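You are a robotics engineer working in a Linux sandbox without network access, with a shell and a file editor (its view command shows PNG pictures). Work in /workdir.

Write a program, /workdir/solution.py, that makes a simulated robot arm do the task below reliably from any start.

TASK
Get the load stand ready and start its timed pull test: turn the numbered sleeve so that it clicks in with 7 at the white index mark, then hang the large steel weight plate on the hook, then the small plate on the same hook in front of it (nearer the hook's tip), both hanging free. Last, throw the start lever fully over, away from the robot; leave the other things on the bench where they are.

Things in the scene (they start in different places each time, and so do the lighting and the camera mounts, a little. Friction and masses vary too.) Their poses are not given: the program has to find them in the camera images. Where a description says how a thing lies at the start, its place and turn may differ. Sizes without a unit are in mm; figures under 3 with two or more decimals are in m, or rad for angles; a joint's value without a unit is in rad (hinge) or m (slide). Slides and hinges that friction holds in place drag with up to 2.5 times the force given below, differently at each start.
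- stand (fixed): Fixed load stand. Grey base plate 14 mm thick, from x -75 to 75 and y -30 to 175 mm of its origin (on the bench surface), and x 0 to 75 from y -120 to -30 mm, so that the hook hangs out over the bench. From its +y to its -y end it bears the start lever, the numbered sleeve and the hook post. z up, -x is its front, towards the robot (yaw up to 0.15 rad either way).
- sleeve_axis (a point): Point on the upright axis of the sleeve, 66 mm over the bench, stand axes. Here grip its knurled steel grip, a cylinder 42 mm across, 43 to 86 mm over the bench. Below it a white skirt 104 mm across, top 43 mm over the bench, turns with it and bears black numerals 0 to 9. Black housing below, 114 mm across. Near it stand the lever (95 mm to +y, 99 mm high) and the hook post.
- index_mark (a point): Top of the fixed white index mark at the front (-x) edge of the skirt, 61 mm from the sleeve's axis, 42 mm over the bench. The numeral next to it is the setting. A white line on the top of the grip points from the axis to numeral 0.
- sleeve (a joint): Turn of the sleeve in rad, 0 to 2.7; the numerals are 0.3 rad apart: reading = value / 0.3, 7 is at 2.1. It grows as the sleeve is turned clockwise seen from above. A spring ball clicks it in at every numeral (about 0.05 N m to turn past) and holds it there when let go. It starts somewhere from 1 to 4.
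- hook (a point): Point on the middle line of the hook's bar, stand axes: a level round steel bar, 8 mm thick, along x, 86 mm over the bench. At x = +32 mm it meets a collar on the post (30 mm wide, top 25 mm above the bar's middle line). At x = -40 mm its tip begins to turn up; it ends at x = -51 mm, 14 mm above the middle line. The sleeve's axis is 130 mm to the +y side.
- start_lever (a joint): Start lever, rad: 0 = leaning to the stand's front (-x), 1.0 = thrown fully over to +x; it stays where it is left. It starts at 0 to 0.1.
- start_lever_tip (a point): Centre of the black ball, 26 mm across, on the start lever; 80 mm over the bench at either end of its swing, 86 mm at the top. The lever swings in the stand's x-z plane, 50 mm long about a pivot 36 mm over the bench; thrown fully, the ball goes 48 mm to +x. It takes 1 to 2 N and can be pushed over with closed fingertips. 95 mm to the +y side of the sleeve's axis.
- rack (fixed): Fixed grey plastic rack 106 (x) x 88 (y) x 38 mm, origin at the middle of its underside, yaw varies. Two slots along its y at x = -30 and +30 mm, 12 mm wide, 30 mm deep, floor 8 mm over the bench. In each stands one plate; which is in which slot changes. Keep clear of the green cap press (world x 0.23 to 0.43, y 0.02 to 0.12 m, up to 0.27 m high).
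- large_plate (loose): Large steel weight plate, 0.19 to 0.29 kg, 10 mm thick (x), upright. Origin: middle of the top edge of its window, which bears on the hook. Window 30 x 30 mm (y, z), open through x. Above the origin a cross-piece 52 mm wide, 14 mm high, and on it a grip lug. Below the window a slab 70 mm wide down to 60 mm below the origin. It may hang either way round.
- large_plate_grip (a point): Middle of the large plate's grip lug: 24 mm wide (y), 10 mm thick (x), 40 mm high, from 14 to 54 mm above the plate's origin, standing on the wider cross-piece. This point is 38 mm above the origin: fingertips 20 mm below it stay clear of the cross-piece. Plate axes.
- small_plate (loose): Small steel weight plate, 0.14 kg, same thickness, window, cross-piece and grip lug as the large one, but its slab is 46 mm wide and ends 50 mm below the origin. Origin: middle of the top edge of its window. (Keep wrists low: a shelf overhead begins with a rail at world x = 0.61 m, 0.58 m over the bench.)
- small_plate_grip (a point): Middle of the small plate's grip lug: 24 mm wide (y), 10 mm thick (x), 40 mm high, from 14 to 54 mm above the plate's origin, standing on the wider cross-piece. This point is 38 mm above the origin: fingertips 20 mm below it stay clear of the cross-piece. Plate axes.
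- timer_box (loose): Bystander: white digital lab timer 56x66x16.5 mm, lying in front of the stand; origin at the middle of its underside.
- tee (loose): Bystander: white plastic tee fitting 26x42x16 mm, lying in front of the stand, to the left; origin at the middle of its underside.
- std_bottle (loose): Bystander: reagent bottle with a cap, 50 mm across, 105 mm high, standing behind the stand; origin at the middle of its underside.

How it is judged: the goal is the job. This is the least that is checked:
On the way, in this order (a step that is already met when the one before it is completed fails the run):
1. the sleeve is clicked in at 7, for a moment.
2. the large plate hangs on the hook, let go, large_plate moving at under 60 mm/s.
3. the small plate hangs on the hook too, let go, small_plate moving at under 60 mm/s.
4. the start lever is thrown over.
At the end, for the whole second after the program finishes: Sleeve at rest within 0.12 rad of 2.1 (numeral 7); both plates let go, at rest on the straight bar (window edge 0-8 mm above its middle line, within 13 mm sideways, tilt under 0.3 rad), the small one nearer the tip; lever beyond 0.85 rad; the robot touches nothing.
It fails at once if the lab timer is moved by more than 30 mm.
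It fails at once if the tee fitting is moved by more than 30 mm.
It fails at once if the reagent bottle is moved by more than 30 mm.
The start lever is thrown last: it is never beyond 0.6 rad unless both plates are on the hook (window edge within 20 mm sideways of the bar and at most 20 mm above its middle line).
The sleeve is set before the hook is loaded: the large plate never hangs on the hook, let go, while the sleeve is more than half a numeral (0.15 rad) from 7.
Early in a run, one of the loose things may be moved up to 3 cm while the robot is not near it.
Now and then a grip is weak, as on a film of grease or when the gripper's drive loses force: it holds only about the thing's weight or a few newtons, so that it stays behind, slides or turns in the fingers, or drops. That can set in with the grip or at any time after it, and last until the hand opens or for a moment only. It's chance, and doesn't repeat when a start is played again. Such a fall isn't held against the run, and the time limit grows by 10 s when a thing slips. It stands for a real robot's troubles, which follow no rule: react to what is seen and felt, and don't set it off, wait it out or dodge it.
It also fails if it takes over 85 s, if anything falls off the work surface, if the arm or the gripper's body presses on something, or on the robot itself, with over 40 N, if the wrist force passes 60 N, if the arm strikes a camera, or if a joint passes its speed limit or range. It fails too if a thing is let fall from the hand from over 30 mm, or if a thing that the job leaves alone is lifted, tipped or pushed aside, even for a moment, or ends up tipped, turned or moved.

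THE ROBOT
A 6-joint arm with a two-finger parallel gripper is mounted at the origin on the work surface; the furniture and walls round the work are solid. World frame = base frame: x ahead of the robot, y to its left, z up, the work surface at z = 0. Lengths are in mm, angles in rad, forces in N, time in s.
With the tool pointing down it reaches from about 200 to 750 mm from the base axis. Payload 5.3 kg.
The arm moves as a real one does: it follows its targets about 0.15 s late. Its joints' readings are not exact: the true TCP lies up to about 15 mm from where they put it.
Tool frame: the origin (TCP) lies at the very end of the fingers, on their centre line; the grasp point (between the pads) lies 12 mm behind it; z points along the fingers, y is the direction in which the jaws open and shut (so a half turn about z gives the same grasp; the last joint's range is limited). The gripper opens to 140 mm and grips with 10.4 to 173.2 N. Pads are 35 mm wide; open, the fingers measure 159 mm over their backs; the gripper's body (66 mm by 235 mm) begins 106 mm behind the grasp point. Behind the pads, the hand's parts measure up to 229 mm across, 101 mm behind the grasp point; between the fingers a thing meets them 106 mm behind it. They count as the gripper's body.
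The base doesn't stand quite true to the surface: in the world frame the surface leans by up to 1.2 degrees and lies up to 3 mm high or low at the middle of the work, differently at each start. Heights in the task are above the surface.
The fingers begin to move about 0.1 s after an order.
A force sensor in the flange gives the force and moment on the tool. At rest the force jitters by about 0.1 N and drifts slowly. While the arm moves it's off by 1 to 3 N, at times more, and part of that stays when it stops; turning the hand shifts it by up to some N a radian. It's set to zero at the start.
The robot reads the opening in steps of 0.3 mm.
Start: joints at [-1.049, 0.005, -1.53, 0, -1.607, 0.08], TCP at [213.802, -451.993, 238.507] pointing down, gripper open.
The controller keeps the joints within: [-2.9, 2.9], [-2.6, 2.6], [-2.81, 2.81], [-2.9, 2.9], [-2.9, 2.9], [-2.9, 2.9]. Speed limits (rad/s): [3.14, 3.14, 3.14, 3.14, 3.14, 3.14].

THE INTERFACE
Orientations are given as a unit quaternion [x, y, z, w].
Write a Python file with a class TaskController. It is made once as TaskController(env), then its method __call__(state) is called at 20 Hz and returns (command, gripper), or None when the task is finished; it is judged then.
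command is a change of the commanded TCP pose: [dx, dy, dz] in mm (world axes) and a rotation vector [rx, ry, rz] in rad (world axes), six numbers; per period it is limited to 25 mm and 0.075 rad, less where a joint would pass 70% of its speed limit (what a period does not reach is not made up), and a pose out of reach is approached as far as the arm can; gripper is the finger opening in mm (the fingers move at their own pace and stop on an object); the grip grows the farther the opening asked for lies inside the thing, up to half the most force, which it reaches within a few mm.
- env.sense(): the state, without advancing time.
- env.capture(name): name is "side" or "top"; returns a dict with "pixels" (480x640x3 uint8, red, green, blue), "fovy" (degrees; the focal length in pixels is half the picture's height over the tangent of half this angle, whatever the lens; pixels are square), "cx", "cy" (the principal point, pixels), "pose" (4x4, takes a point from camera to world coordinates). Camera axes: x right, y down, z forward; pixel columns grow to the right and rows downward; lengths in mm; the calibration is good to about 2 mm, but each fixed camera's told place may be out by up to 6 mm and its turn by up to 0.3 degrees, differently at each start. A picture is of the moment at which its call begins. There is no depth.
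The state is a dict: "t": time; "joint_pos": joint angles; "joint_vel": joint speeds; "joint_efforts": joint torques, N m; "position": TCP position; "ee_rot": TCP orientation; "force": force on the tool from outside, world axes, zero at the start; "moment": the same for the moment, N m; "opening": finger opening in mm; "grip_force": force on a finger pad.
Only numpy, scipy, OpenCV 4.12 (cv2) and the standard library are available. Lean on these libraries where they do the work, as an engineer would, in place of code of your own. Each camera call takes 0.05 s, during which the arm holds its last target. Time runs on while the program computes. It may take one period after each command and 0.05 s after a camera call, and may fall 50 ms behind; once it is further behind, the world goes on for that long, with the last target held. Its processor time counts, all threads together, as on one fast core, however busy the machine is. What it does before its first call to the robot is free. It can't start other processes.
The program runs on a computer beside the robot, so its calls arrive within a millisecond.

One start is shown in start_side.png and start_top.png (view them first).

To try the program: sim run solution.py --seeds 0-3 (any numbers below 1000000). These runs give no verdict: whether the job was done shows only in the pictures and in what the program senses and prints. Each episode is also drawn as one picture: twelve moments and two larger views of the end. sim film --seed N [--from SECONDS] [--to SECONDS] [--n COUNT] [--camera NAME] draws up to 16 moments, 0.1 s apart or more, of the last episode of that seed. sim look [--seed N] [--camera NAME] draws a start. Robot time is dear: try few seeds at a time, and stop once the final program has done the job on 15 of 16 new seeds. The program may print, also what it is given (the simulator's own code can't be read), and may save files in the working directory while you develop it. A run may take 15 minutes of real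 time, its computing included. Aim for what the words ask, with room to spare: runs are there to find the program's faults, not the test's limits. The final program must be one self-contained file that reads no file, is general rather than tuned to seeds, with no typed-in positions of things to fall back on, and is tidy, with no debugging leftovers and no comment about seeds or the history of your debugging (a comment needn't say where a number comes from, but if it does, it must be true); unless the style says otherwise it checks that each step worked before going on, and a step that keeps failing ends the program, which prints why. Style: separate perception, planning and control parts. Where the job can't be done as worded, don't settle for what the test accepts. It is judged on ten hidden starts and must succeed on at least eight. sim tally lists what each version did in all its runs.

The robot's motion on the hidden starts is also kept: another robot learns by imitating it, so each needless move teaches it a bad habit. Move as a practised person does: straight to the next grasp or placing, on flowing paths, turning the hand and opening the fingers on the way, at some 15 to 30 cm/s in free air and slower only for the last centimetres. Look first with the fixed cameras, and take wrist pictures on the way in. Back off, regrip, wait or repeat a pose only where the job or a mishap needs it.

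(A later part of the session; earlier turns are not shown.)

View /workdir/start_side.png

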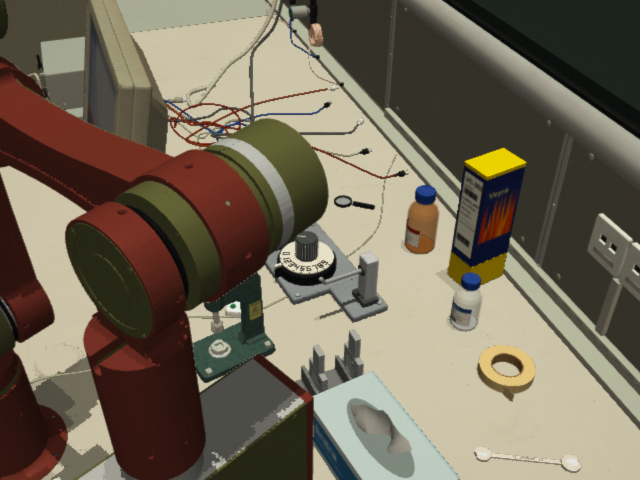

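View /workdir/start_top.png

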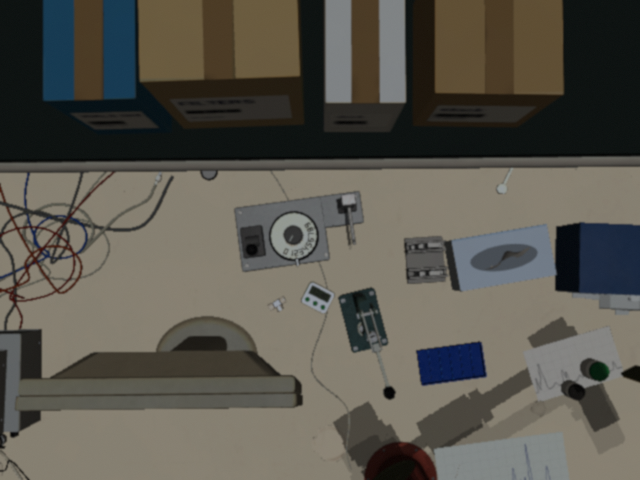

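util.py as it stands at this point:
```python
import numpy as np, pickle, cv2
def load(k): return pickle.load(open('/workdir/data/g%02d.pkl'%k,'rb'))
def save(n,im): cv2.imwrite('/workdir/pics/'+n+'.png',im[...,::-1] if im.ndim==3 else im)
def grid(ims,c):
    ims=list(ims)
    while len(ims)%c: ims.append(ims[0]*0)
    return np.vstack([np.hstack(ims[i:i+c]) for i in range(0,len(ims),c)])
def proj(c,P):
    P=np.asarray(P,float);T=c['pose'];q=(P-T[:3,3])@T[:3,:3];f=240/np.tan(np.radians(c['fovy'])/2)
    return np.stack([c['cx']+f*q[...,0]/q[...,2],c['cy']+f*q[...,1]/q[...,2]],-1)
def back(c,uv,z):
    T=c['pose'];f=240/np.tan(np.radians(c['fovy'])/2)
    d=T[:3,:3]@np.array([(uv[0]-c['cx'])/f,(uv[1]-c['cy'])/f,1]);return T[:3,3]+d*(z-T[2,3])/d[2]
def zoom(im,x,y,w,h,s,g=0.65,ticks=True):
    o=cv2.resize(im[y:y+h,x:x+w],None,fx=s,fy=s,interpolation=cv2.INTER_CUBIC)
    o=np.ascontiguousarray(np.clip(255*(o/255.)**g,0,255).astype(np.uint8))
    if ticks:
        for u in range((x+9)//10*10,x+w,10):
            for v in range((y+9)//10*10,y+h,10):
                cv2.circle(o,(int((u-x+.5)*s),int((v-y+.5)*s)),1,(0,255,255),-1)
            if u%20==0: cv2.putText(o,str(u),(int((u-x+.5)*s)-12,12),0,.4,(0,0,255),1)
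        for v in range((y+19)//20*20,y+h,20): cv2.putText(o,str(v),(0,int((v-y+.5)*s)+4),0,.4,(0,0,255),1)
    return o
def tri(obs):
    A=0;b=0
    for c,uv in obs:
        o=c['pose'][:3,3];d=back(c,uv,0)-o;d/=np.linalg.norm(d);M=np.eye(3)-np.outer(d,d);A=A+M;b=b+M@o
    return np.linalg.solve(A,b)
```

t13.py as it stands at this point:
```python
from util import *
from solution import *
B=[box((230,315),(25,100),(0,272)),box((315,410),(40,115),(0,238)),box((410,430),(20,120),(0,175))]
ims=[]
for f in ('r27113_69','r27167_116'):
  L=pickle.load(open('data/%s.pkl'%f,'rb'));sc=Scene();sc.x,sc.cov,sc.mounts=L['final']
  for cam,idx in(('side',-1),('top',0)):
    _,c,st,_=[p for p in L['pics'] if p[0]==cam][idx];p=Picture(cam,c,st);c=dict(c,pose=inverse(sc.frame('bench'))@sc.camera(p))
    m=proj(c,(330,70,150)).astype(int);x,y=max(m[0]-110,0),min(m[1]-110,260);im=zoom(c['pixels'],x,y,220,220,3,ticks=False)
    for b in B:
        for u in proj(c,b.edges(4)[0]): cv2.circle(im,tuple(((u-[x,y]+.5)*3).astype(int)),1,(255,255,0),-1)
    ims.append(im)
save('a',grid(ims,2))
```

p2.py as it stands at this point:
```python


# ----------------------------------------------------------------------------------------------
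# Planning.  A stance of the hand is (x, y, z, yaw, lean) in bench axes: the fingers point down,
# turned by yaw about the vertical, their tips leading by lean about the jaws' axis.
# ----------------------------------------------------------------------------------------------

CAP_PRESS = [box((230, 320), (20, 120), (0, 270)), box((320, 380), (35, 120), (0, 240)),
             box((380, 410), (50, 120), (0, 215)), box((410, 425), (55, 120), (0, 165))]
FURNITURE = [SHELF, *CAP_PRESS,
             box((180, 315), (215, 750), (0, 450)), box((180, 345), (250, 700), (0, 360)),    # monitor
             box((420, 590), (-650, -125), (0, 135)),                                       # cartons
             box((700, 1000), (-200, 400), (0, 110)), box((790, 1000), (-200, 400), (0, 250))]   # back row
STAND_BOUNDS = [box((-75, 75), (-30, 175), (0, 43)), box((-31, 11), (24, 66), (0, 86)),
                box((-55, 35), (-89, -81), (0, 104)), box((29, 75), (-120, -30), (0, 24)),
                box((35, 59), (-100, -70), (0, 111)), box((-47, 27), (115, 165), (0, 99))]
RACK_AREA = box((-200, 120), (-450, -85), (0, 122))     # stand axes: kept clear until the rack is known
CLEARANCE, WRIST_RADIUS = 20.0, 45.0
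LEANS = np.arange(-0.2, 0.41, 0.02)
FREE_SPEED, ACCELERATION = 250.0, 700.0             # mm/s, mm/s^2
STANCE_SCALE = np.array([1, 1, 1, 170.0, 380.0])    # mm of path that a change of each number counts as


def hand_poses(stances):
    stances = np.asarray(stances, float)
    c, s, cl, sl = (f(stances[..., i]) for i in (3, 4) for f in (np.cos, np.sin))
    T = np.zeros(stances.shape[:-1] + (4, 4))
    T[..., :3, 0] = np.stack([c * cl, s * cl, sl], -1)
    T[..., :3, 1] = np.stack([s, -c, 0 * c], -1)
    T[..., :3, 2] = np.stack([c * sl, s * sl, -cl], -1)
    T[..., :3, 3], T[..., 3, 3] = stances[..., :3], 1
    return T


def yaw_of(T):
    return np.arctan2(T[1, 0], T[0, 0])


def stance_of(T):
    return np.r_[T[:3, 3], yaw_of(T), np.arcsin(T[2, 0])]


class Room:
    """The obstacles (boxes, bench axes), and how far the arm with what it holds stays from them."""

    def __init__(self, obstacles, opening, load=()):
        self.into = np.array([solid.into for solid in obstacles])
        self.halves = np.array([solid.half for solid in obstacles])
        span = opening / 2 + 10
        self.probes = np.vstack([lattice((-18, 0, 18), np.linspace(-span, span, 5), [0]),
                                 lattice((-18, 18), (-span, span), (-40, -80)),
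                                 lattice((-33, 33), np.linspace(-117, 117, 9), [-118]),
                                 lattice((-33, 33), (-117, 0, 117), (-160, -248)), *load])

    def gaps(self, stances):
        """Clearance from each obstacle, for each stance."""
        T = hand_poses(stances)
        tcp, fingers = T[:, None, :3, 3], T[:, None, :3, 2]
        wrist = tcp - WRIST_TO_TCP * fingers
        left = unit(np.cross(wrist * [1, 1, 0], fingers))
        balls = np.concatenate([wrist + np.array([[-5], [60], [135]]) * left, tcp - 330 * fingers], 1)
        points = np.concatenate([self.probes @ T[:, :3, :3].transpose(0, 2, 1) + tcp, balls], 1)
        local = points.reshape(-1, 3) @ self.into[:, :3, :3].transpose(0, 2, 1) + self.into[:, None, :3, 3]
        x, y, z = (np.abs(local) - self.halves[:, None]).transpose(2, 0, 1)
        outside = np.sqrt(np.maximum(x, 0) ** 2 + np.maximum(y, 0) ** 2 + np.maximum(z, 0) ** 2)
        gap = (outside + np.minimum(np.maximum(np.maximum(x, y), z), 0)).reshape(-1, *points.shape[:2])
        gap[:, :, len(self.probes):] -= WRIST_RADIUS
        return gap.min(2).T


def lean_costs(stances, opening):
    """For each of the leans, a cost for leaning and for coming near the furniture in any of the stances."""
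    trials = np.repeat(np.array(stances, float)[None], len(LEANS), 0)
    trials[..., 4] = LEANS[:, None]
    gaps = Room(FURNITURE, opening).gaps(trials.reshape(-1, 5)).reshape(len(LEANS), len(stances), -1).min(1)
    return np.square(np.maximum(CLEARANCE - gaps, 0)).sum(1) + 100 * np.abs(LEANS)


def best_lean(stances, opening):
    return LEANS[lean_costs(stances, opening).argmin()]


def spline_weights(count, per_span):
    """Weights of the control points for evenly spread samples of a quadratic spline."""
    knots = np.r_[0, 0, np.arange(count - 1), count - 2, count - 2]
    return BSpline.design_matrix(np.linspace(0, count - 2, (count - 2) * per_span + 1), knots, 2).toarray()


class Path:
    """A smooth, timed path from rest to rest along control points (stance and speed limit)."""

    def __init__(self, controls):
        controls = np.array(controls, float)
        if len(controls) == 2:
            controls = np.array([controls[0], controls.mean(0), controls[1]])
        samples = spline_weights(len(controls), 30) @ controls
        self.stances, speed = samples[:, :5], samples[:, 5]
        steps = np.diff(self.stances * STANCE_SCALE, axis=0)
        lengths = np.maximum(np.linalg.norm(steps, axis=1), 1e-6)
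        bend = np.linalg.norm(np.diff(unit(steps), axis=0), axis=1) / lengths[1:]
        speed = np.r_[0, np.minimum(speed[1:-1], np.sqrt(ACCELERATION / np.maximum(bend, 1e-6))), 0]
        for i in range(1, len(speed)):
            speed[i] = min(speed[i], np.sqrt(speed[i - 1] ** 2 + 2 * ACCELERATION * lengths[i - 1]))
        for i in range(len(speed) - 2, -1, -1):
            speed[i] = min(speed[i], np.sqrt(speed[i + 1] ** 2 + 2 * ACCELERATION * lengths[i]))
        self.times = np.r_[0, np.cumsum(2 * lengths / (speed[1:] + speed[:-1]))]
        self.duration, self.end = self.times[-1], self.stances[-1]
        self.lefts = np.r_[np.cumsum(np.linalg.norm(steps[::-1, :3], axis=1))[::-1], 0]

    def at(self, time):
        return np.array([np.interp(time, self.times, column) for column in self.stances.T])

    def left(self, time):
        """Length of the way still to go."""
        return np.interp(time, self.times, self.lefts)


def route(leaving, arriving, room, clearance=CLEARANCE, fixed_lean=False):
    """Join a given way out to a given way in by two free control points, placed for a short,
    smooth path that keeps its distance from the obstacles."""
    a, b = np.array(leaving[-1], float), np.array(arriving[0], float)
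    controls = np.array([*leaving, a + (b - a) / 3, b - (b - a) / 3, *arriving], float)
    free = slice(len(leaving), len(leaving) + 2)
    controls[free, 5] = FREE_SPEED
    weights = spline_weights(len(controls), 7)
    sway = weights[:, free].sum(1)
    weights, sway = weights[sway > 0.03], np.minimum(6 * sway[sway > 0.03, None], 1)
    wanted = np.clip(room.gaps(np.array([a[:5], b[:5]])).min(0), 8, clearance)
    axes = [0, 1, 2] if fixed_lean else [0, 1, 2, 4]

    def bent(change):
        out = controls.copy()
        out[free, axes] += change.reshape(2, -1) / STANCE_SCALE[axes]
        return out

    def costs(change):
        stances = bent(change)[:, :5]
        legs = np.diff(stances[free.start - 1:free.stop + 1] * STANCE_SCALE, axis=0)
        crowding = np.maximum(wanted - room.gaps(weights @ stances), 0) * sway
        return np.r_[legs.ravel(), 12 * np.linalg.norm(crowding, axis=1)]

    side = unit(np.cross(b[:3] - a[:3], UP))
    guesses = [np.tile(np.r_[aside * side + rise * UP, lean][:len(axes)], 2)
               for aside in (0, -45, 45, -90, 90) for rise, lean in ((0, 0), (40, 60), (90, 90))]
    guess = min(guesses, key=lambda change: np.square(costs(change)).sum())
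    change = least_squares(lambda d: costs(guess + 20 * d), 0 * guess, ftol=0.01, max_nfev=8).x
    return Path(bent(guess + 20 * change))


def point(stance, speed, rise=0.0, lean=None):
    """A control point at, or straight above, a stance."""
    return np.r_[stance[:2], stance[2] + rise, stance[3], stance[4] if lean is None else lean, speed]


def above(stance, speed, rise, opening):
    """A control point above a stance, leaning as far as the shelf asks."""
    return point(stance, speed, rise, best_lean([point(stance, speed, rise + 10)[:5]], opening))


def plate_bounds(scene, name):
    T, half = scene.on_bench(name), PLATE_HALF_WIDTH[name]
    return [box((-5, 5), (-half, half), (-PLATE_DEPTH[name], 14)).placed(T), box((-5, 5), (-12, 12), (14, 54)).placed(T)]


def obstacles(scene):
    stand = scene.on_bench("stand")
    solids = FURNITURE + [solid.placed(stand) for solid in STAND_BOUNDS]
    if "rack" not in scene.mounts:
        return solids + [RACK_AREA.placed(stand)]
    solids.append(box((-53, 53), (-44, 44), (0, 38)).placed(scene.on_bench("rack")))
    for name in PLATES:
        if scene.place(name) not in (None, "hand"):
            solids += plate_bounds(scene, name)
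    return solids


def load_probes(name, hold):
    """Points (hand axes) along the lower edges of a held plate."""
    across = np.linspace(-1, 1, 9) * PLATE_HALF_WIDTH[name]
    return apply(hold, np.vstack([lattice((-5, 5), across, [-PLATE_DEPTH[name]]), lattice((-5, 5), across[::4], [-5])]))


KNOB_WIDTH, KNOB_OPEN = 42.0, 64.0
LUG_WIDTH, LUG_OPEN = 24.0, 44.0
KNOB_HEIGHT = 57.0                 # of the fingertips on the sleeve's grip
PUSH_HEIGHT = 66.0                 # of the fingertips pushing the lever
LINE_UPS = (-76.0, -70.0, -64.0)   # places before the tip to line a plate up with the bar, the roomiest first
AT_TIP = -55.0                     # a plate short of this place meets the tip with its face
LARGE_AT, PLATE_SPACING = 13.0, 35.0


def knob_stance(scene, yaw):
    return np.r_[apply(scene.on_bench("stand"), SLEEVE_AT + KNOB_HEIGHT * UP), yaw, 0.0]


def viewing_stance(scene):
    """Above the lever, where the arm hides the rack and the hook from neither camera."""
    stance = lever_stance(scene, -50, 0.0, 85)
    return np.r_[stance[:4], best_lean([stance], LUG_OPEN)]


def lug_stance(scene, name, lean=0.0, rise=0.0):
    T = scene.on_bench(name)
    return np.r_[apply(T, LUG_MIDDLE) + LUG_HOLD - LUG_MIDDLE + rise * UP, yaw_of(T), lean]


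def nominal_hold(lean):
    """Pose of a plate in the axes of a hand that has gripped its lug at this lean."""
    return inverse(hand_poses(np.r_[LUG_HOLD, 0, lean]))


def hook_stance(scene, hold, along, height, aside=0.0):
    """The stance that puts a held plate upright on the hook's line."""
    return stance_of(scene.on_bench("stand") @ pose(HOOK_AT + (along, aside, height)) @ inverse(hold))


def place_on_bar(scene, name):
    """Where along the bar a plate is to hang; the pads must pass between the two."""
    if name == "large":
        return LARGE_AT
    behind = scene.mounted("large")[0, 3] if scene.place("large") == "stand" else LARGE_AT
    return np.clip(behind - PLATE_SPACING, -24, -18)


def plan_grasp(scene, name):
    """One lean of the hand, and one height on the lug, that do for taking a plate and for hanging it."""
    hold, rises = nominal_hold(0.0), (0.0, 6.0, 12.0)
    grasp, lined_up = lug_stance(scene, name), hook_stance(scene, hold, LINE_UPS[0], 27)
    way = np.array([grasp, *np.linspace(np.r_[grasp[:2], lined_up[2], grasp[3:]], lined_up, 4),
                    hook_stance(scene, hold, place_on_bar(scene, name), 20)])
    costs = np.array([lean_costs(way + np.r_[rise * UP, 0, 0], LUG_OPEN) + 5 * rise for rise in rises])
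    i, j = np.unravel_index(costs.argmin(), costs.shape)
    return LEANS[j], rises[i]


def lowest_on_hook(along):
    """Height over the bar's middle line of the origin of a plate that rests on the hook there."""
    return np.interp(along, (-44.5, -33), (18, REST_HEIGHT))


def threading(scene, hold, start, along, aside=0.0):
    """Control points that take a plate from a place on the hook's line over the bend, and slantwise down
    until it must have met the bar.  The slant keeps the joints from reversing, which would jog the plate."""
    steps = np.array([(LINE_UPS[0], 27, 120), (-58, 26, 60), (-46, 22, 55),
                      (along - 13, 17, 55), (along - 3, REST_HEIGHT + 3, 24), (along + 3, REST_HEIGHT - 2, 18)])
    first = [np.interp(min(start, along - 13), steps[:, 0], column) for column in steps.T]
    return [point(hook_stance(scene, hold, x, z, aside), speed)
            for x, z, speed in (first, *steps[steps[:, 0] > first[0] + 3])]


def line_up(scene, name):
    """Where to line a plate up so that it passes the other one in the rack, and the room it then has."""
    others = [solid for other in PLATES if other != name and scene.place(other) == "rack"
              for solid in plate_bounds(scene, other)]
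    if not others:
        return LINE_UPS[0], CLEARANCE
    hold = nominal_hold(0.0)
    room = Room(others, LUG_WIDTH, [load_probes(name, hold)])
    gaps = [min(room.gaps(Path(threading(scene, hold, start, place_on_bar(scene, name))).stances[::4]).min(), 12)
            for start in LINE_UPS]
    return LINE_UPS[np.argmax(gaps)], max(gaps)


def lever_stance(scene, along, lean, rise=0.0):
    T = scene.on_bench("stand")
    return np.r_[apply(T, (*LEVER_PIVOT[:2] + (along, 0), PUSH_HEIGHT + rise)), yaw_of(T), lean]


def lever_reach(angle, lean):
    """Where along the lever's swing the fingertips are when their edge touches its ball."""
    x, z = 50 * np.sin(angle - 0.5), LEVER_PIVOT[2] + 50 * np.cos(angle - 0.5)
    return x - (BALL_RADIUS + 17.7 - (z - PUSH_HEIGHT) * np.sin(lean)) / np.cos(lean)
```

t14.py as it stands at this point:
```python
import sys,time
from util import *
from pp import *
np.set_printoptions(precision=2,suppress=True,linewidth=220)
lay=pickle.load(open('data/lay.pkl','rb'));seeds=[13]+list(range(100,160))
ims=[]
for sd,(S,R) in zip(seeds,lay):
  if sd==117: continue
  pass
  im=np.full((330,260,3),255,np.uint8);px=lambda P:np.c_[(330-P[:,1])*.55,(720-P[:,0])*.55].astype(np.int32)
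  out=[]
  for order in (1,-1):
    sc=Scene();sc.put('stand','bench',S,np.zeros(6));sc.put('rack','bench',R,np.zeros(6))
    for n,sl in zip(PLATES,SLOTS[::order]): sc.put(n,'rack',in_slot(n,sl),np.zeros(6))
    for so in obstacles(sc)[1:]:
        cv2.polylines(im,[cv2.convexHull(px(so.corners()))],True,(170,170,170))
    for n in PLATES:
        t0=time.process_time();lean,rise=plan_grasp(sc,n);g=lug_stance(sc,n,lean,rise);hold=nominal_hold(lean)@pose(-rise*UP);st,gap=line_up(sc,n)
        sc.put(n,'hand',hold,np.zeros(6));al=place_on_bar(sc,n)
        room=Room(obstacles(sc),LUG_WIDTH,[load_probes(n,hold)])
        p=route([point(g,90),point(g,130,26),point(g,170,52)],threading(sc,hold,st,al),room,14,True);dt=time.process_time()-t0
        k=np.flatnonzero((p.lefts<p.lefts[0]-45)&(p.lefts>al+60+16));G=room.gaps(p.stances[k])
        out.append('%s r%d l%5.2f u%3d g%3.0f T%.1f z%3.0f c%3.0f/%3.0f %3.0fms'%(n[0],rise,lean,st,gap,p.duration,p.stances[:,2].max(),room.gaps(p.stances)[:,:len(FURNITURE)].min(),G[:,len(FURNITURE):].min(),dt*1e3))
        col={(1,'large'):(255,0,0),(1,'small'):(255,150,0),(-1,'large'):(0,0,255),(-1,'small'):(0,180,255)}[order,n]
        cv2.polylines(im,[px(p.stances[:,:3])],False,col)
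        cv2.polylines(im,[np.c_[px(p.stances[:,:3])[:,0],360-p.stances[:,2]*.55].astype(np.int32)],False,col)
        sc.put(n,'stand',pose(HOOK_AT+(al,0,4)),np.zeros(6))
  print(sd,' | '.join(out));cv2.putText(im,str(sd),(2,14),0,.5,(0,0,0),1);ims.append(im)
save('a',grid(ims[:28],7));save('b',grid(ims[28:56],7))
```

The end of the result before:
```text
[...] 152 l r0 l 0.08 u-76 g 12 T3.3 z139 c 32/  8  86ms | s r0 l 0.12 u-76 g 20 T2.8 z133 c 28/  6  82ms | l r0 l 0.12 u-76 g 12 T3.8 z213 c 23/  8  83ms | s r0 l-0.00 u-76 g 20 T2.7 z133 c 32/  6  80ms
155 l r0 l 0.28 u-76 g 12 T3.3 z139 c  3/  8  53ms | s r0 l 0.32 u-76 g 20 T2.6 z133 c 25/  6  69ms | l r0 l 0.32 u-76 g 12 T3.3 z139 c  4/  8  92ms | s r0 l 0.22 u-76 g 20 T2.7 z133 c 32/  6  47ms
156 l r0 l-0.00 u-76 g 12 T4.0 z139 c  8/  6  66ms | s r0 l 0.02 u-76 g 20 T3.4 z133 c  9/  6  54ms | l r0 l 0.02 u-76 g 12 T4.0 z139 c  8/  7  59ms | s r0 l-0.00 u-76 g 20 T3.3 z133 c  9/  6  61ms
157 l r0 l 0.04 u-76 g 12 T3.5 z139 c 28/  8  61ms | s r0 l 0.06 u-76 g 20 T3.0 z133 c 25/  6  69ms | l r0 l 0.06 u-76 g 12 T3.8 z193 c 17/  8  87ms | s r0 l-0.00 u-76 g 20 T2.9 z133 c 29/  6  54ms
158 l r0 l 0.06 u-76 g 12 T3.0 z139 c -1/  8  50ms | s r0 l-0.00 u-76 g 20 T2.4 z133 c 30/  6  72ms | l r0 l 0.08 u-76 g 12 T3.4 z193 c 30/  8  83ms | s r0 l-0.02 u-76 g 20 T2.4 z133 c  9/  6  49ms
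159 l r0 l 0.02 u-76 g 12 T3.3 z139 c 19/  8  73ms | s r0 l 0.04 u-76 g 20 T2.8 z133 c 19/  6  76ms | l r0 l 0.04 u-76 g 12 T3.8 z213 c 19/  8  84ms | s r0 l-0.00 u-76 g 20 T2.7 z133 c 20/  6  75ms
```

```bash
cd /workdir && cat > t13.py <<'E'
from util import *
from pp import *
F=pose((390,86,0),.25*UP)
B=[box((-14,13),(-20,20),(150,210)).placed(F),box((-20,22),(-20,20),(14,165)).placed(F),box((-175,5),(-14,14),(-12,12)).placed(F@pose((0,0,200),(0,.35,0))),box((-105,35),(-38,38),(0,14)).placed(F)]
ims=[]
for f in ('r27113_69','r27186_127'):
  L=pickle.load(open('data/%s.pkl'%f,'rb'));sc=Scene();sc.x,sc.cov,sc.mounts=L['final']
  for cam,idx in(('side',-1),('top',0)):
    _,c,st,_=[p for p in L['pics'] if p[0]==cam][idx];p=Picture(cam,c,st);c=dict(c,pose=inverse(sc.frame('bench'))@sc.camera(p))
    m=proj(c,(340,70,140)).astype(int);x,y=max(m[0]-85,0),min(m[1]-85,300);im=zoom(c['pixels'],x,y,170,170,4,ticks=False)
    for b in B:
        for u in proj(c,b.edges(4)[0]): cv2.circle(im,tuple(((u-[x,y]+.5)*4).astype(int)),1,(255,255,0),-1)
    ims.append(im)
save('a',grid(ims,2))
E
python3 t13.py
```

View /workdir/pics/a.png

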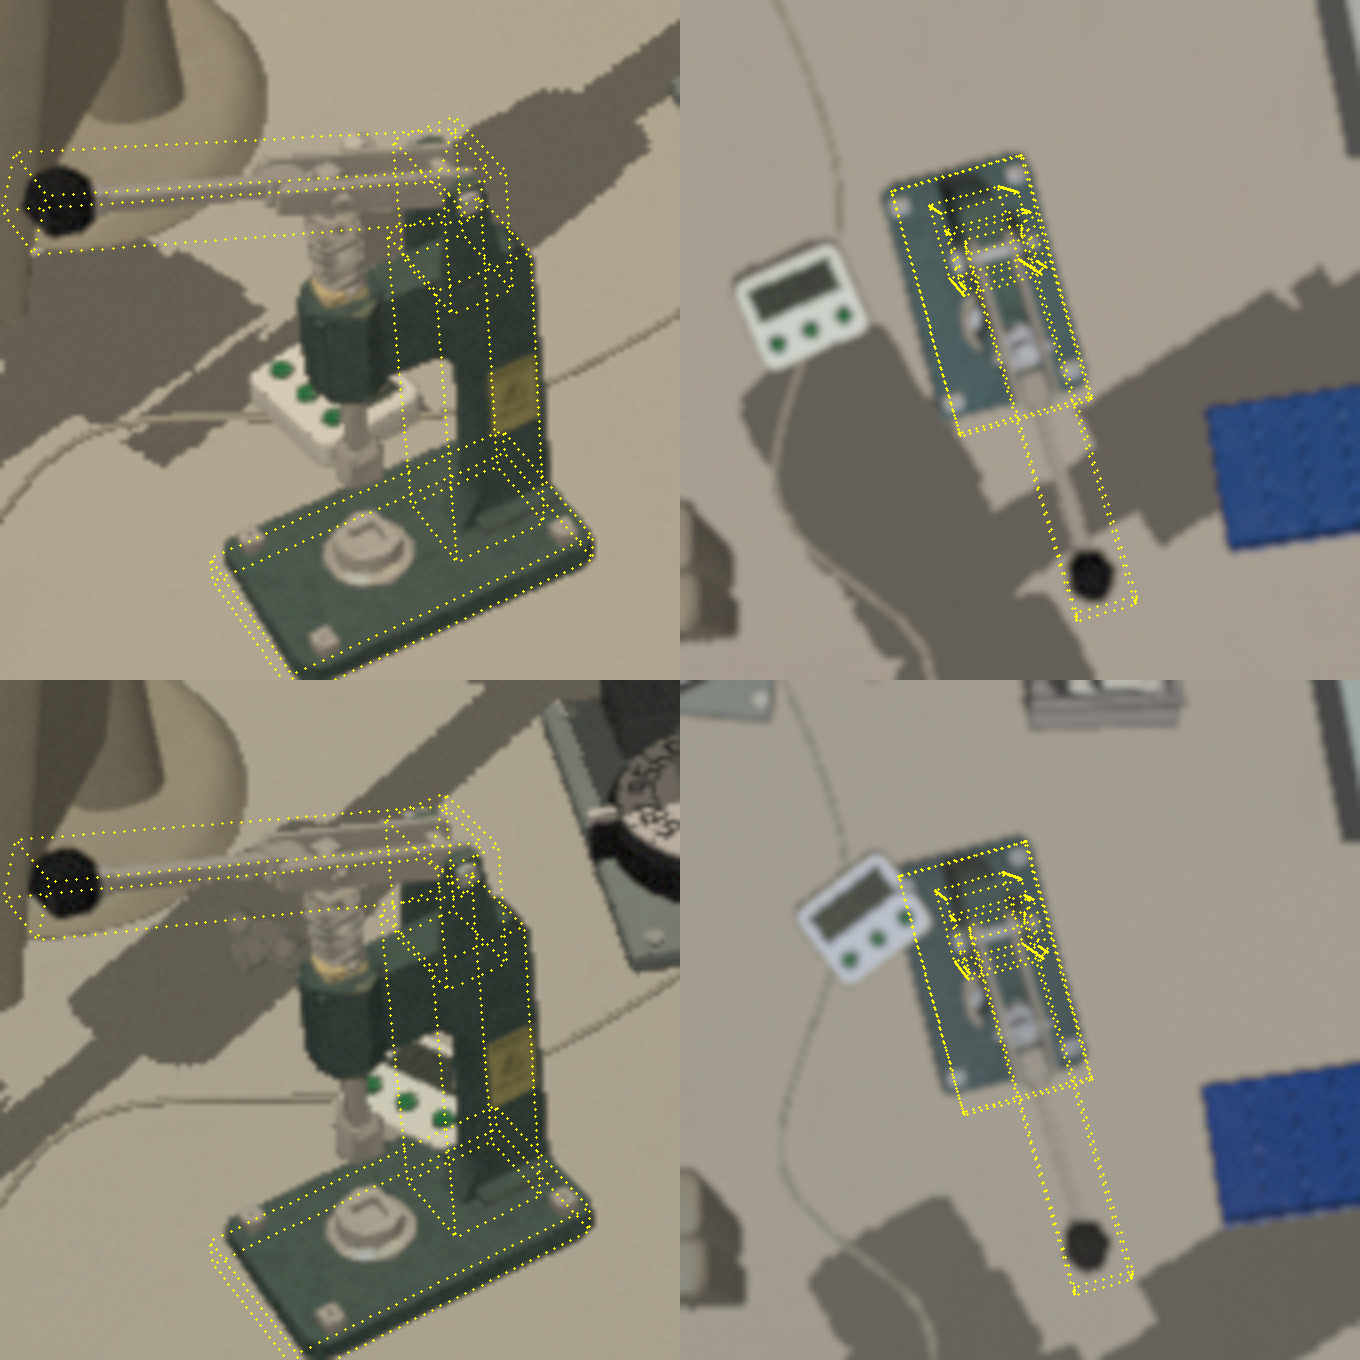

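```bash
cd /workdir && python3 - <<'E'
s=open('p2.py').read()
def rep(a,b):
    global s
    assert s.count(a)==1,a
    s=s.replace(a,b)
i=s.index('CAP_PRESS = [');j=s.index('FURNITURE =')
s=s[:i]+'''PRESS_BOUNDS = box((230, 430), (20, 120), (0, 270))
CAP_PRESS = [solid.placed(pose((390, 86, 0), 0.25 * UP)) for solid in (
    box((-105, 35), (-38, 38), (0, 14)), box((-70, 24), (-20, 20), (0, 172)), box((-14, 9), (-20, 20), (0, 210)),
    box((-175, 0), (-15, 15), (-60, 12)).placed(pose(200 * UP, (0, 0.35, 0))))]     # foot, column, pivot, handle
'''+s[j:]
rep("return solids + [RACK_AREA.placed(stand)]","return solids + [RACK_AREA.placed(stand), PRESS_BOUNDS]")
open('p2.py','w').write(s)
E
cat > flt.py <<'E'
import sys,re
for l in sys.stdin:
    z=[int(x) for x in re.findall(r' z *(\d+)',l)];c=[int(x) for x in re.findall(r' c *(-?\d+)/',l)];o=[int(x) for x in re.findall(r'/ *(-?\d+)',l)];le=[float(x) for x in re.findall(r' l( ?-?0\.\d+)',l)]
    if min(c)<10 or min(o)<5 or min(le)<-.07 or max(le)>.33 or 'r6' in l or 'r12' in l or 'u-70' in l: print(l,end='')
E
sed -i 's/room.gaps(p.stances)\[:,:len(FURNITURE)\].min()/room.gaps(p.stances)[:,:len(FURNITURE)].min()/; s/ %3.0fms/ #%d/; s/dt\*1e3/room.gaps(p.stances)[:,:len(FURNITURE)].min(0).argmin()/' t14.py
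cat p1.py p2.py > pp.py; python3 t14.py | python3 flt.py
```

```text
13 l r0 l 0.26 u-64 g  6 T3.9 z223 c 15/  2 #8 | s r0 l 0.18 u-76 g 20 T2.4 z133 c 30/  6 #0 | l r0 l 0.26 u-76 g 12 T3.1 z139 c 15/  8 #8 | s r0 l 0.26 u-76 g 20 T2.5 z133 c 18/  6 #3
101 l r0 l 0.32 u-76 g 12 T3.3 z139 c 10/  8 #4 | s r0 l 0.12 u-76 g 20 T2.5 z133 c 31/  6 #2 | l r0 l 0.18 u-76 g 12 T3.1 z139 c 27/  8 #0 | s r6 l 0.30 u-76 g 20 T2.7 z139 c 10/  6 #4
106 l r12 l 0.14 u-76 g 12 T3.7 z151 c  2/  8 #7 | s r0 l 0.28 u-76 g 20 T3.1 z133 c 27/  6 #0 | l r0 l 0.28 u-76 g 12 T3.7 z139 c 24/  8 #0 | s r0 l 0.12 u-76 g 20 T3.1 z133 c  7/  6 #7
109 l r0 l 0.22 u-76 g 12 T3.5 z166 c -1/  8 #4 | s r0 l 0.16 u-76 g 20 T2.6 z133 c 16/  6 #3 | l r0 l 0.22 u-76 g 12 T3.2 z139 c 10/  8 #3 | s r0 l 0.16 u-76 g 20 T2.8 z134 c -2/  6 #4
114 l r0 l 0.28 u-76 g 12 T3.3 z139 c  7/  8 #8 | s r0 l 0.26 u-76 g 20 T2.7 z133 c 27/  6 #0 | l r0 l 0.28 u-76 g 12 T3.3 z139 c  7/  8 #8 | s r0 l 0.20 u-76 g 20 T2.7 z133 c 29/  6 #0
116 l r0 l 0.28 u-76 g 12 T3.1 z157 c  4/  8 #8 | s r0 l 0.22 u-76 g 20 T2.4 z133 c 35/  6 #0 | l r0 l 0.28 u-76 g 12 T3.1 z139 c  4/  8 #8 | s r0 l 0.22 u-76 g 20 T2.5 z133 c 35/  6 #0
119 l r0 l 0.20 u-70 g -4 T3.0 z139 c 28/  4 #0 | s r0 l 0.14 u-76 g 20 T2.4 z133 c 33/  6 #0 | l r0 l 0.20 u-76 g 12 T3.1 z139 c 28/  8 #0 | s r0 l 0.14 u-76 g 20 T2.4 z133 c 33/  6 #0
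120 l r0 l 0.32 u-76 g 12 T3.7 z209 c  1/  8 #8 | s r0 l 0.24 u-76 g 20 T2.3 z133 c 24/  6 #8 | l r0 l 0.32 u-76 g 12 T2.9 z139 c  1/  8 #8 | s r0 l 0.24 u-76 g 20 T2.4 z133 c 23/  6 #2
128 l r12 l 0.34 u-76 g 12 T3.5 z153 c  8/  8 #4 | s r0 l-0.00 u-76 g 20 T2.8 z133 c 27/  6 #3 | l r0 l 0.04 u-76 g 12 T3.4 z139 c 22/  8 #3 | s r0 l 0.16 u-76 g 20 T2.9 z134 c  1/  6 #4
130 l r12 l 0.02 u-76 g 12 T3.3 z151 c  3/  8 #4 | s r0 l-0.00 u-76 g 20 T2.7 z133 c 41/  6 #2 | l r0 l 0.04 u-76 g 12 T3.3 z139 c 30/  8 #0 | s r0 l-0.08 u-76 g 20 T2.7 z133 c -1/  6 #3
143 l r0 l 0.28 u-76 g 12 T3.6 z164 c -8/  8 #4 | s r0 l 0.06 u-76 g 20 T2.8 z133 c 27/  6 #0 | l r0 l 0.14 u-76 g 12 T3.5 z139 c 28/  8 #0 | s r6 l 0.26 u-76 g 20 T3.0 z139 c -8/  6 #4
151 l r0 l-0.00 u-76 g 12 T3.5 z139 c 11/  8 #3 | s r0 l-0.00 u-76 g 20 T2.8 z133 c 25/  6 #2 | l r0 l-0.00 u-76 g 12 T3.5 z139 c 24/  8 #2 | s r0 l-0.10 u-76 g 20 T2.8 z133 c 15/  6 #3
155 l r0 l 0.28 u-76 g 12 T3.3 z139 c  3/  8 #8 | s r0 l 0.32 u-76 g 20 T2.6 z133 c 25/  6 #0 | l r0 l 0.32 u-76 g 12 T3.3 z139 c  4/  8 #8 | s r0 l 0.22 u-76 g 20 T2.7 z133 c 32/  6 #0
```

```bash
cd /workdir && python3 - <<'E'
from util import *
np.set_printoptions(precision=0,suppress=True)
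d=load(0)
save('a',grid([zoom(d['top']['pixels'],420,170,220,160,4),zoom(d['side']['pixels'],290,320,220,160,4)],2))
E
```

View /workdir/pics/a.png

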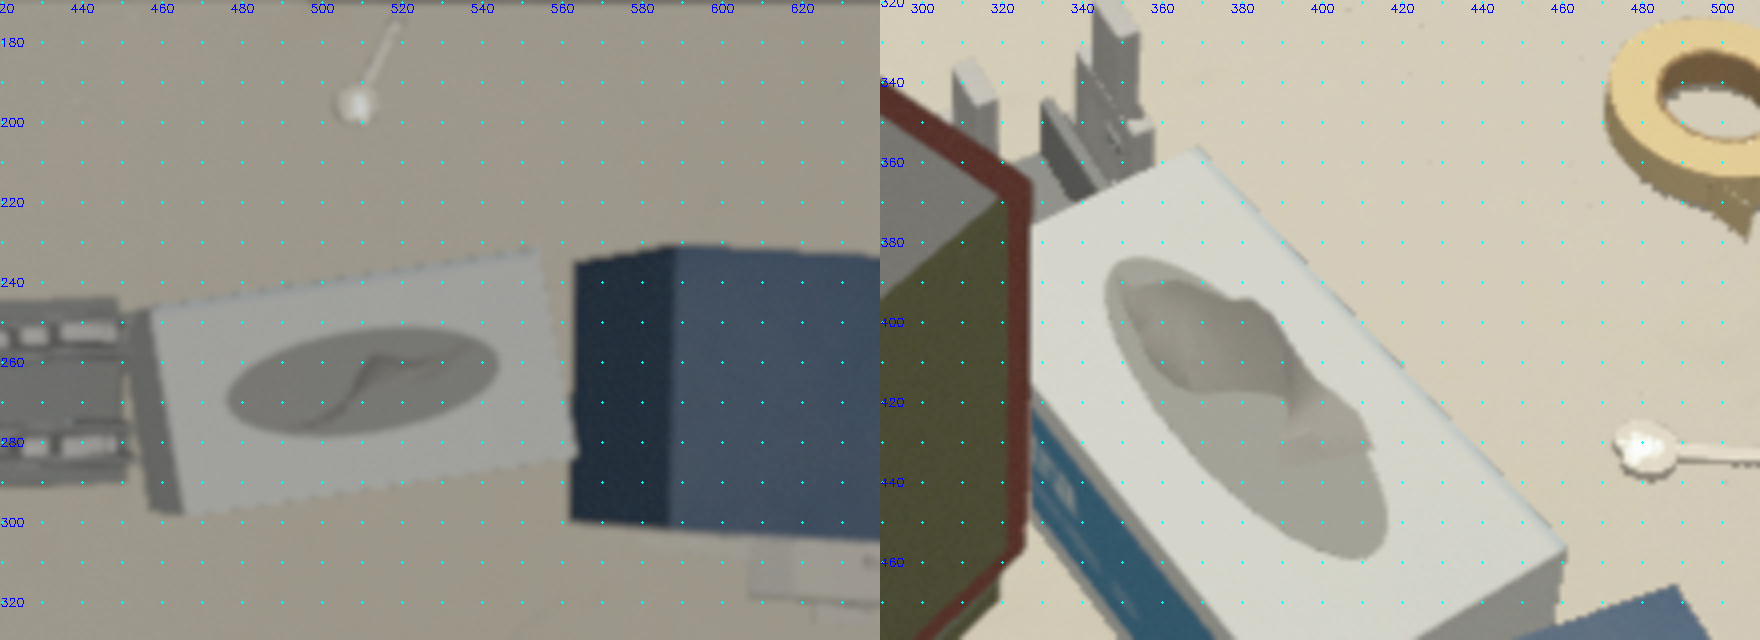

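```bash
cd /workdir && python3 - <<'E'
from util import *
np.set_printoptions(precision=0,suppress=True)
d=load(0);T,S=d['top'],d['side']
a=tri([(T,(457.5,246)),(S,(369,356))]);b=tri([(T,(553,232)),(S,(461,456))]);print(a,b,back(T,(465,298),a[2]),back(T,(563,283),a[2]))
print(tri([(T,(588,231)),(S,(488,466))]),back(T,(563,235),0),back(T,(562,300),0))
E
```

```text
[ 540. -112.   83.] [ 572. -320.   79.] [ 431. -127.   83.] [ 464. -338.   83.]
[ 571. -375.  128.] [ 573. -374.    0.] [ 424. -367.    0.]
```

```bash
cd /workdir && python3 - <<'E'
s=open('p2.py').read()
def rep(a,b):
    global s
    assert s.count(a)==1,a
    s=s.replace(a,b)
i=s.index('FURNITURE =');j=s.index('STAND_BOUNDS =')
s=s[:i]+'''FURNITURE = [SHELF, *CAP_PRESS,
             box((180, 315), (215, 750), (0, 450)), box((180, 345), (250, 700), (0, 360)),     # monitor
             box((-56, 56), (-107, 107), (0, 85)).placed(pose((502, -224, 0), 0.15 * UP)),     # tissue box
             box((420, 590), (-650, -170), (0, 135)),                                        # tissue and carton
             box((725, 1000), (-200, 400), (0, 110)), box((790, 1000), (-200, 400), (0, 250))]   # back row
'''+s[j:]
rep("(0.0, 6.0, 12.0)","(0.0, 7.0, 14.0, 21.0)")
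rep("+ 5 * rise for","+ 4 * rise for")
open('p2.py','w').write(s)
E
sed -i "s/'r6' in l or 'r12' in l/re.search('r[127]',l)/" flt.py
cat p1.py p2.py > pp.py; python3 t14.py | python3 flt.py
```

```text
13 l r0 l 0.26 u-64 g  6 T3.9 z223 c 18/  2 #3 | s r0 l 0.18 u-76 g 20 T2.4 z133 c 30/  6 #0 | l r0 l 0.26 u-76 g 12 T3.1 z139 c 34/  8 #0 | s r0 l 0.26 u-76 g 20 T2.5 z133 c 18/  6 #3
101 l r0 l 0.32 u-76 g 12 T3.3 z139 c 10/  8 #4 | s r0 l 0.12 u-76 g 20 T2.5 z133 c 31/  6 #2 | l r0 l 0.18 u-76 g 12 T3.1 z139 c 27/  8 #0 | s r7 l 0.30 u-76 g 20 T2.7 z140 c 10/  6 #4
105 l r0 l-0.00 u-76 g 12 T3.6 z139 c 13/  8 #2 | s r21 l 0.08 u-76 g 20 T3.1 z154 c 18/  6 #2 | l r14 l-0.00 u-76 g 12 T3.8 z153 c 10/  8 #7 | s r0 l-0.00 u-76 g 20 T3.0 z133 c 14/  6 #2
109 l r21 l 0.40 u-76 g 12 T3.5 z187 c  1/  8 #4 | s r0 l 0.16 u-76 g 20 T2.6 z133 c 16/  6 #3 | l r0 l 0.22 u-76 g 12 T3.2 z139 c 10/  8 #3 | s r0 l 0.16 u-76 g 20 T2.8 z134 c -2/  6 #4
110 l r0 l-0.00 u-76 g 12 T3.4 z139 c 14/  8 #2 | s r21 l 0.04 u-76 g 20 T3.0 z154 c 12/  6 #7 | l r14 l 0.04 u-76 g 12 T3.8 z214 c  4/  8 #7 | s r0 l-0.00 u-76 g 20 T2.8 z133 c 14/  6 #2
111 l r7 l 0.02 u-76 g 12 T3.7 z146 c 12/  8 #7 | s r0 l 0.04 u-76 g 20 T3.1 z133 c 28/  6 #0 | l r0 l 0.04 u-76 g 12 T3.7 z139 c 20/  8 #7 | s r0 l-0.00 u-76 g 20 T3.1 z133 c 21/  6 #7
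113 l r14 l 0.22 u-76 g 12 T3.3 z153 c  7/  8 #7 | s r0 l 0.14 u-76 g 20 T2.5 z133 c 22/  6 #7 | l r0 l 0.20 u-76 g 12 T3.1 z139 c 13/  8 #7 | s r21 l 0.14 u-76 g 20 T2.6 z154 c 16/  6 #7
118 l r21 l 0.10 u-76 g 12 T3.6 z160 c 16/  8 #3 | s r0 l 0.06 u-76 g 20 T2.9 z133 c 28/  6 #0 | l r0 l 0.10 u-76 g 12 T3.5 z139 c 28/  8 #0 | s r0 l 0.02 u-76 g 20 T2.9 z133 c 17/  6 #3
119 l r0 l 0.20 u-70 g -4 T3.0 z139 c 28/  4 #0 | s r0 l 0.14 u-76 g 20 T2.4 z133 c 33/  6 #0 | l r0 l 0.20 u-76 g 12 T3.1 z139 c 28/  8 #0 | s r0 l 0.14 u-76 g 20 T2.4 z133 c 33/  6 #0
120 l r0 l 0.32 u-76 g 12 T3.8 z139 c  8/  8 #7 | s r0 l 0.24 u-76 g 20 T2.3 z133 c 30/  6 #0 | l r0 l 0.32 u-76 g 12 T2.9 z139 c 15/  8 #9 | s r0 l 0.24 u-76 g 20 T2.4 z133 c 23/  6 #2
121 l r0 l 0.20 u-76 g 12 T3.3 z139 c 17/  8 #7 | s r0 l 0.12 u-76 g 20 T2.7 z133 c 17/  6 #7 | l r7 l 0.20 u-76 g 12 T3.3 z146 c  8/  8 #7 | s r0 l 0.12 u-76 g 20 T2.7 z133 c 26/  6 #7
123 l r0 l 0.22 u-64 g 12 T3.2 z139 c 22/  7 #7 | s r21 l 0.16 u-76 g 20 T2.5 z154 c  5/  6 #7 | l r14 l 0.24 u-76 g 12 T3.3 z153 c -3/  8 #7 | s r0 l 0.14 u-76 g 20 T2.5 z133 c 27/  6 #0
125 l r21 l 0.06 u-76 g 12 T3.4 z160 c 17/  8 #3 | s r0 l-0.00 u-76 g 20 T2.7 z133 c 39/  6 #0 | l r0 l 0.06 u-76 g 12 T3.4 z139 c 31/  8 #0 | s r0 l-0.02 u-76 g 20 T2.8 z133 c 18/  6 #3
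126 l r0 l 0.20 u-76 g 12 T3.2 z139 c 17/  8 #7 | s r21 l 0.14 u-76 g 20 T2.5 z154 c 17/  6 #7 | l r7 l 0.20 u-76 g 12 T3.1 z146 c  8/  8 #7 | s r0 l 0.12 u-76 g 20 T2.6 z133 c 23/  6 #3
128 l r21 l 0.36 u-76 g 12 T3.5 z160 c  8/  8 #4 | s r0 l-0.00 u-76 g 20 T2.8 z133 c 27/  6 #3 | l r0 l 0.04 u-76 g 12 T3.4 z139 c 22/  8 #3 | s r21 l 0.34 u-76 g 20 T2.9 z154 c  8/  6 #4
130 l r21 l 0.04 u-76 g 12 T3.3 z160 c 10/  8 #4 | s r0 l-0.00 u-76 g 20 T2.7 z133 c 41/  6 #2 | l r0 l 0.04 u-76 g 12 T3.3 z139 c 30/  8 #0 | s r21 l-0.04 u-76 g 20 T2.7 z154 c  6/  6 #4
143 l r21 l 0.14 u-76 g 12 T3.6 z160 c  2/  8 #4 | s r0 l 0.06 u-76 g 20 T2.8 z133 c 27/  6 #0 | l r0 l 0.14 u-76 g 12 T3.5 z139 c 28/  8 #0 | s r21 l 0.06 u-76 g 20 T3.0 z154 c -1/  6 #4
144 l r14 l 0.14 u-76 g 12 T3.5 z153 c 10/  8 #7 | s r0 l 0.06 u-76 g 20 T2.8 z133 c 22/  6 #7 | l r0 l 0.14 u-76 g 12 T3.5 z139 c 13/  8 #7 | s r0 l 0.06 u-76 g 20 T2.9 z133 c 19/  6 #7
145 l r0 l-0.00 u-76 g 12 T3.3 z139 c 21/  8 #2 | s r0 l 0.04 u-76 g 20 T2.8 z133 c 18/  6 #7 | l r7 l 0.04 u-76 g 12 T3.8 z213 c  9/  8 #7 | s r0 l-0.00 u-76 g 20 T2.6 z133 c 21/  6 #2
149 l r7 l 0.18 u-76 g 12 T3.5 z146 c  9/  8 #7 | s r21 l 0.10 u-76 g 20 T2.9 z154 c 10/  6 #7 | l r21 l 0.18 u-76 g 12 T3.5 z160 c  5/  8 #7 | s r21 l 0.10 u-76 g 20 T2.9 z154 c 18/  6 #7
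151 l r21 l-0.00 u-76 g 12 T3.5 z160 c 20/  8 #2 | s r0 l-0.00 u-76 g 20 T2.8 z133 c 25/  6 #2 | l r0 l-0.00 u-76 g 12 T3.5 z139 c 24/  8 #2 | s r0 l-0.10 u-76 g 20 T2.8 z133 c 15/  6 #3
156 l r0 l-0.00 u-76 g 12 T3.9 z139 c 13/  8 #2 | s r21 l 0.04 u-76 g 20 T3.4 z154 c 14/  6 #2 | l r14 l 0.04 u-76 g 12 T4.1 z153 c  5/  8 #7 | s r0 l-0.00 u-76 g 20 T3.3 z133 c 13/  6 #2
157 l r0 l 0.04 u-76 g 12 T3.5 z139 c 23/  8 #7 | s r21 l 0.06 u-76 g 20 T3.0 z154 c 13/  6 #7 | l r14 l 0.06 u-76 g 12 T3.7 z188 c  4/  8 #7 | s r0 l-0.00 u-76 g 20 T2.9 z133 c 30/  6 #7
```

```bash
cd /workdir && python3 - <<'E'
s=open('p2.py').read()
def rep(a,b):
    global s
    assert s.count(a)==1,a
    s=s.replace(a,b)
rep("FURNITURE = [SHELF, *CAP_PRESS,","FURNITURE = [SHELF.placed(pose((-8, 0, -8))), *CAP_PRESS,")
rep("CLEARANCE, WRIST_RADIUS = 20.0, 45.0\n","CLEARANCE, CLOSE_CLEARANCE = 20.0, 13.0     # on the way somewhere, and at work\nWRIST_RADIUS = 45.0\n")
rep("np.square(np.maximum(CLEARANCE - gaps, 0)).sum(1) + 100 * np.abs(LEANS)","np.square(np.maximum(CLOSE_CLEARANCE - gaps, 0)).sum(1) + 50 * np.abs(LEANS)")
rep("+ 4 * rise for","+ 2.5 * rise for")
rep("return LINE_UPS[0], CLEARANCE","return LINE_UPS[0], CLOSE_CLEARANCE")
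rep('''    gaps = [min(room.gaps(Path(threading(scene, hold, start, place_on_bar(scene, name))).stances[::4]).min(), 12)
            for start in LINE_UPS]
''','''    paths = [Path(threading(scene, hold, start, place_on_bar(scene, name))) for start in LINE_UPS]
    gaps = [min(room.gaps(path.stances[::4]).min(), CLOSE_CLEARANCE) for path in paths]
''')
open('p2.py','w').write(s)
E
sed -i 's/room,14,True/room,13,True/' t14.py;  sed -i 's/min(c)<10/min(c)<6/' flt.py
cat p1.py p2.py > pp.py; python3 t14.py | python3 flt.py
```

```text
13 l r0 l 0.26 u-64 g  6 T3.9 z223 c 18/  2 #3 | s r0 l 0.20 u-76 g 13 T2.4 z133 c 26/  6 #0 | l r0 l 0.26 u-76 g 13 T3.1 z139 c 22/  8 #0 | s r0 l 0.20 u-76 g 13 T2.5 z133 c 16/  6 #3
105 l r0 l-0.00 u-76 g 13 T3.6 z139 c 15/  8 #2 | s r0 l-0.00 u-76 g 13 T3.1 z133 c 16/  6 #7 | l r7 l-0.00 u-76 g 13 T3.8 z146 c 10/  8 #7 | s r0 l-0.00 u-76 g 13 T3.0 z133 c 15/  6 #2
109 l r14 l 0.40 u-76 g 13 T3.6 z155 c  1/  8 #4 | s r0 l 0.18 u-76 g 13 T2.6 z133 c 14/  6 #3 | l r0 l 0.24 u-76 g 13 T3.2 z139 c  7/  8 #3 | s r0 l 0.24 u-76 g 13 T2.8 z136 c -1/  6 #4
110 l r0 l-0.00 u-76 g 13 T3.4 z139 c 14/  8 #2 | s r14 l 0.06 u-76 g 13 T3.0 z147 c 12/  6 #7 | l r7 l 0.06 u-76 g 13 T3.9 z220 c  4/  8 #7 | s r0 l-0.00 u-76 g 13 T2.8 z133 c 15/  6 #2
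119 l r0 l 0.22 u-70 g -4 T3.0 z139 c 24/  4 #0 | s r0 l 0.14 u-76 g 13 T2.4 z133 c 22/  6 #0 | l r0 l 0.22 u-76 g 13 T3.4 z197 c 24/  8 #0 | s r0 l 0.14 u-76 g 13 T2.4 z133 c 22/  6 #0
120 l r0 l 0.32 u-70 g 13 T3.6 z210 c 15/  7 #9 | s r0 l 0.26 u-76 g 13 T2.3 z133 c 26/  6 #0 | l r0 l 0.32 u-76 g 13 T2.9 z139 c 15/  8 #9 | s r0 l 0.26 u-76 g 13 T2.4 z133 c 21/  6 #2
123 l r0 l 0.24 u-64 g 13 T3.2 z139 c 22/  7 #7 | s r21 l 0.16 u-76 g 13 T2.5 z154 c  5/  6 #7 | l r7 l 0.24 u-76 g 13 T3.3 z146 c -3/  8 #7 | s r0 l 0.16 u-76 g 13 T2.5 z133 c 23/  6 #0
128 l r14 l 0.36 u-76 g 13 T3.5 z158 c  8/  8 #4 | s r0 l-0.00 u-76 g 13 T2.8 z133 c 27/  6 #3 | l r0 l 0.04 u-76 g 13 T3.4 z139 c 19/  8 #0 | s r21 l 0.36 u-76 g 13 T2.9 z154 c  8/  6 #4
130 l r21 l 0.04 u-76 g 13 T3.3 z160 c 10/  8 #4 | s r0 l-0.00 u-76 g 13 T2.7 z133 c 34/  6 #0 | l r0 l 0.04 u-76 g 13 T3.3 z157 c 19/  8 #0 | s r21 l-0.04 u-76 g 13 T2.7 z154 c  6/  6 #4
143 l r21 l 0.16 u-76 g 13 T3.6 z160 c -0/  8 #4 | s r0 l 0.08 u-76 g 13 T2.8 z133 c 23/  6 #0 | l r0 l 0.16 u-76 g 13 T3.5 z139 c 24/  8 #0 | s r21 l 0.06 u-76 g 13 T3.0 z154 c -1/  6 #4
149 l r0 l 0.18 u-76 g 13 T3.5 z139 c  9/  8 #7 | s r21 l 0.10 u-76 g 13 T2.9 z154 c 10/  6 #7 | l r14 l 0.18 u-76 g 13 T3.5 z153 c  5/  8 #7 | s r0 l 0.10 u-76 g 13 T2.9 z133 c 18/  6 #7
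156 l r0 l-0.00 u-76 g 13 T3.9 z139 c 12/  8 #2 | s r0 l 0.04 u-76 g 13 T3.4 z133 c 14/  6 #7 | l r0 l 0.04 u-76 g 13 T4.1 z176 c  5/  8 #7 | s r0 l-0.00 u-76 g 13 T3.3 z133 c 12/  6 #2
157 l r0 l 0.04 u-76 g 13 T3.5 z139 c 20/  8 #0 | s r0 l 0.06 u-76 g 13 T3.0 z133 c 13/  6 #7 | l r7 l 0.08 u-76 g 13 T3.9 z216 c  4/  8 #7 | s r0 l-0.00 u-76 g 13 T2.9 z133 c 30/  6 #7
```

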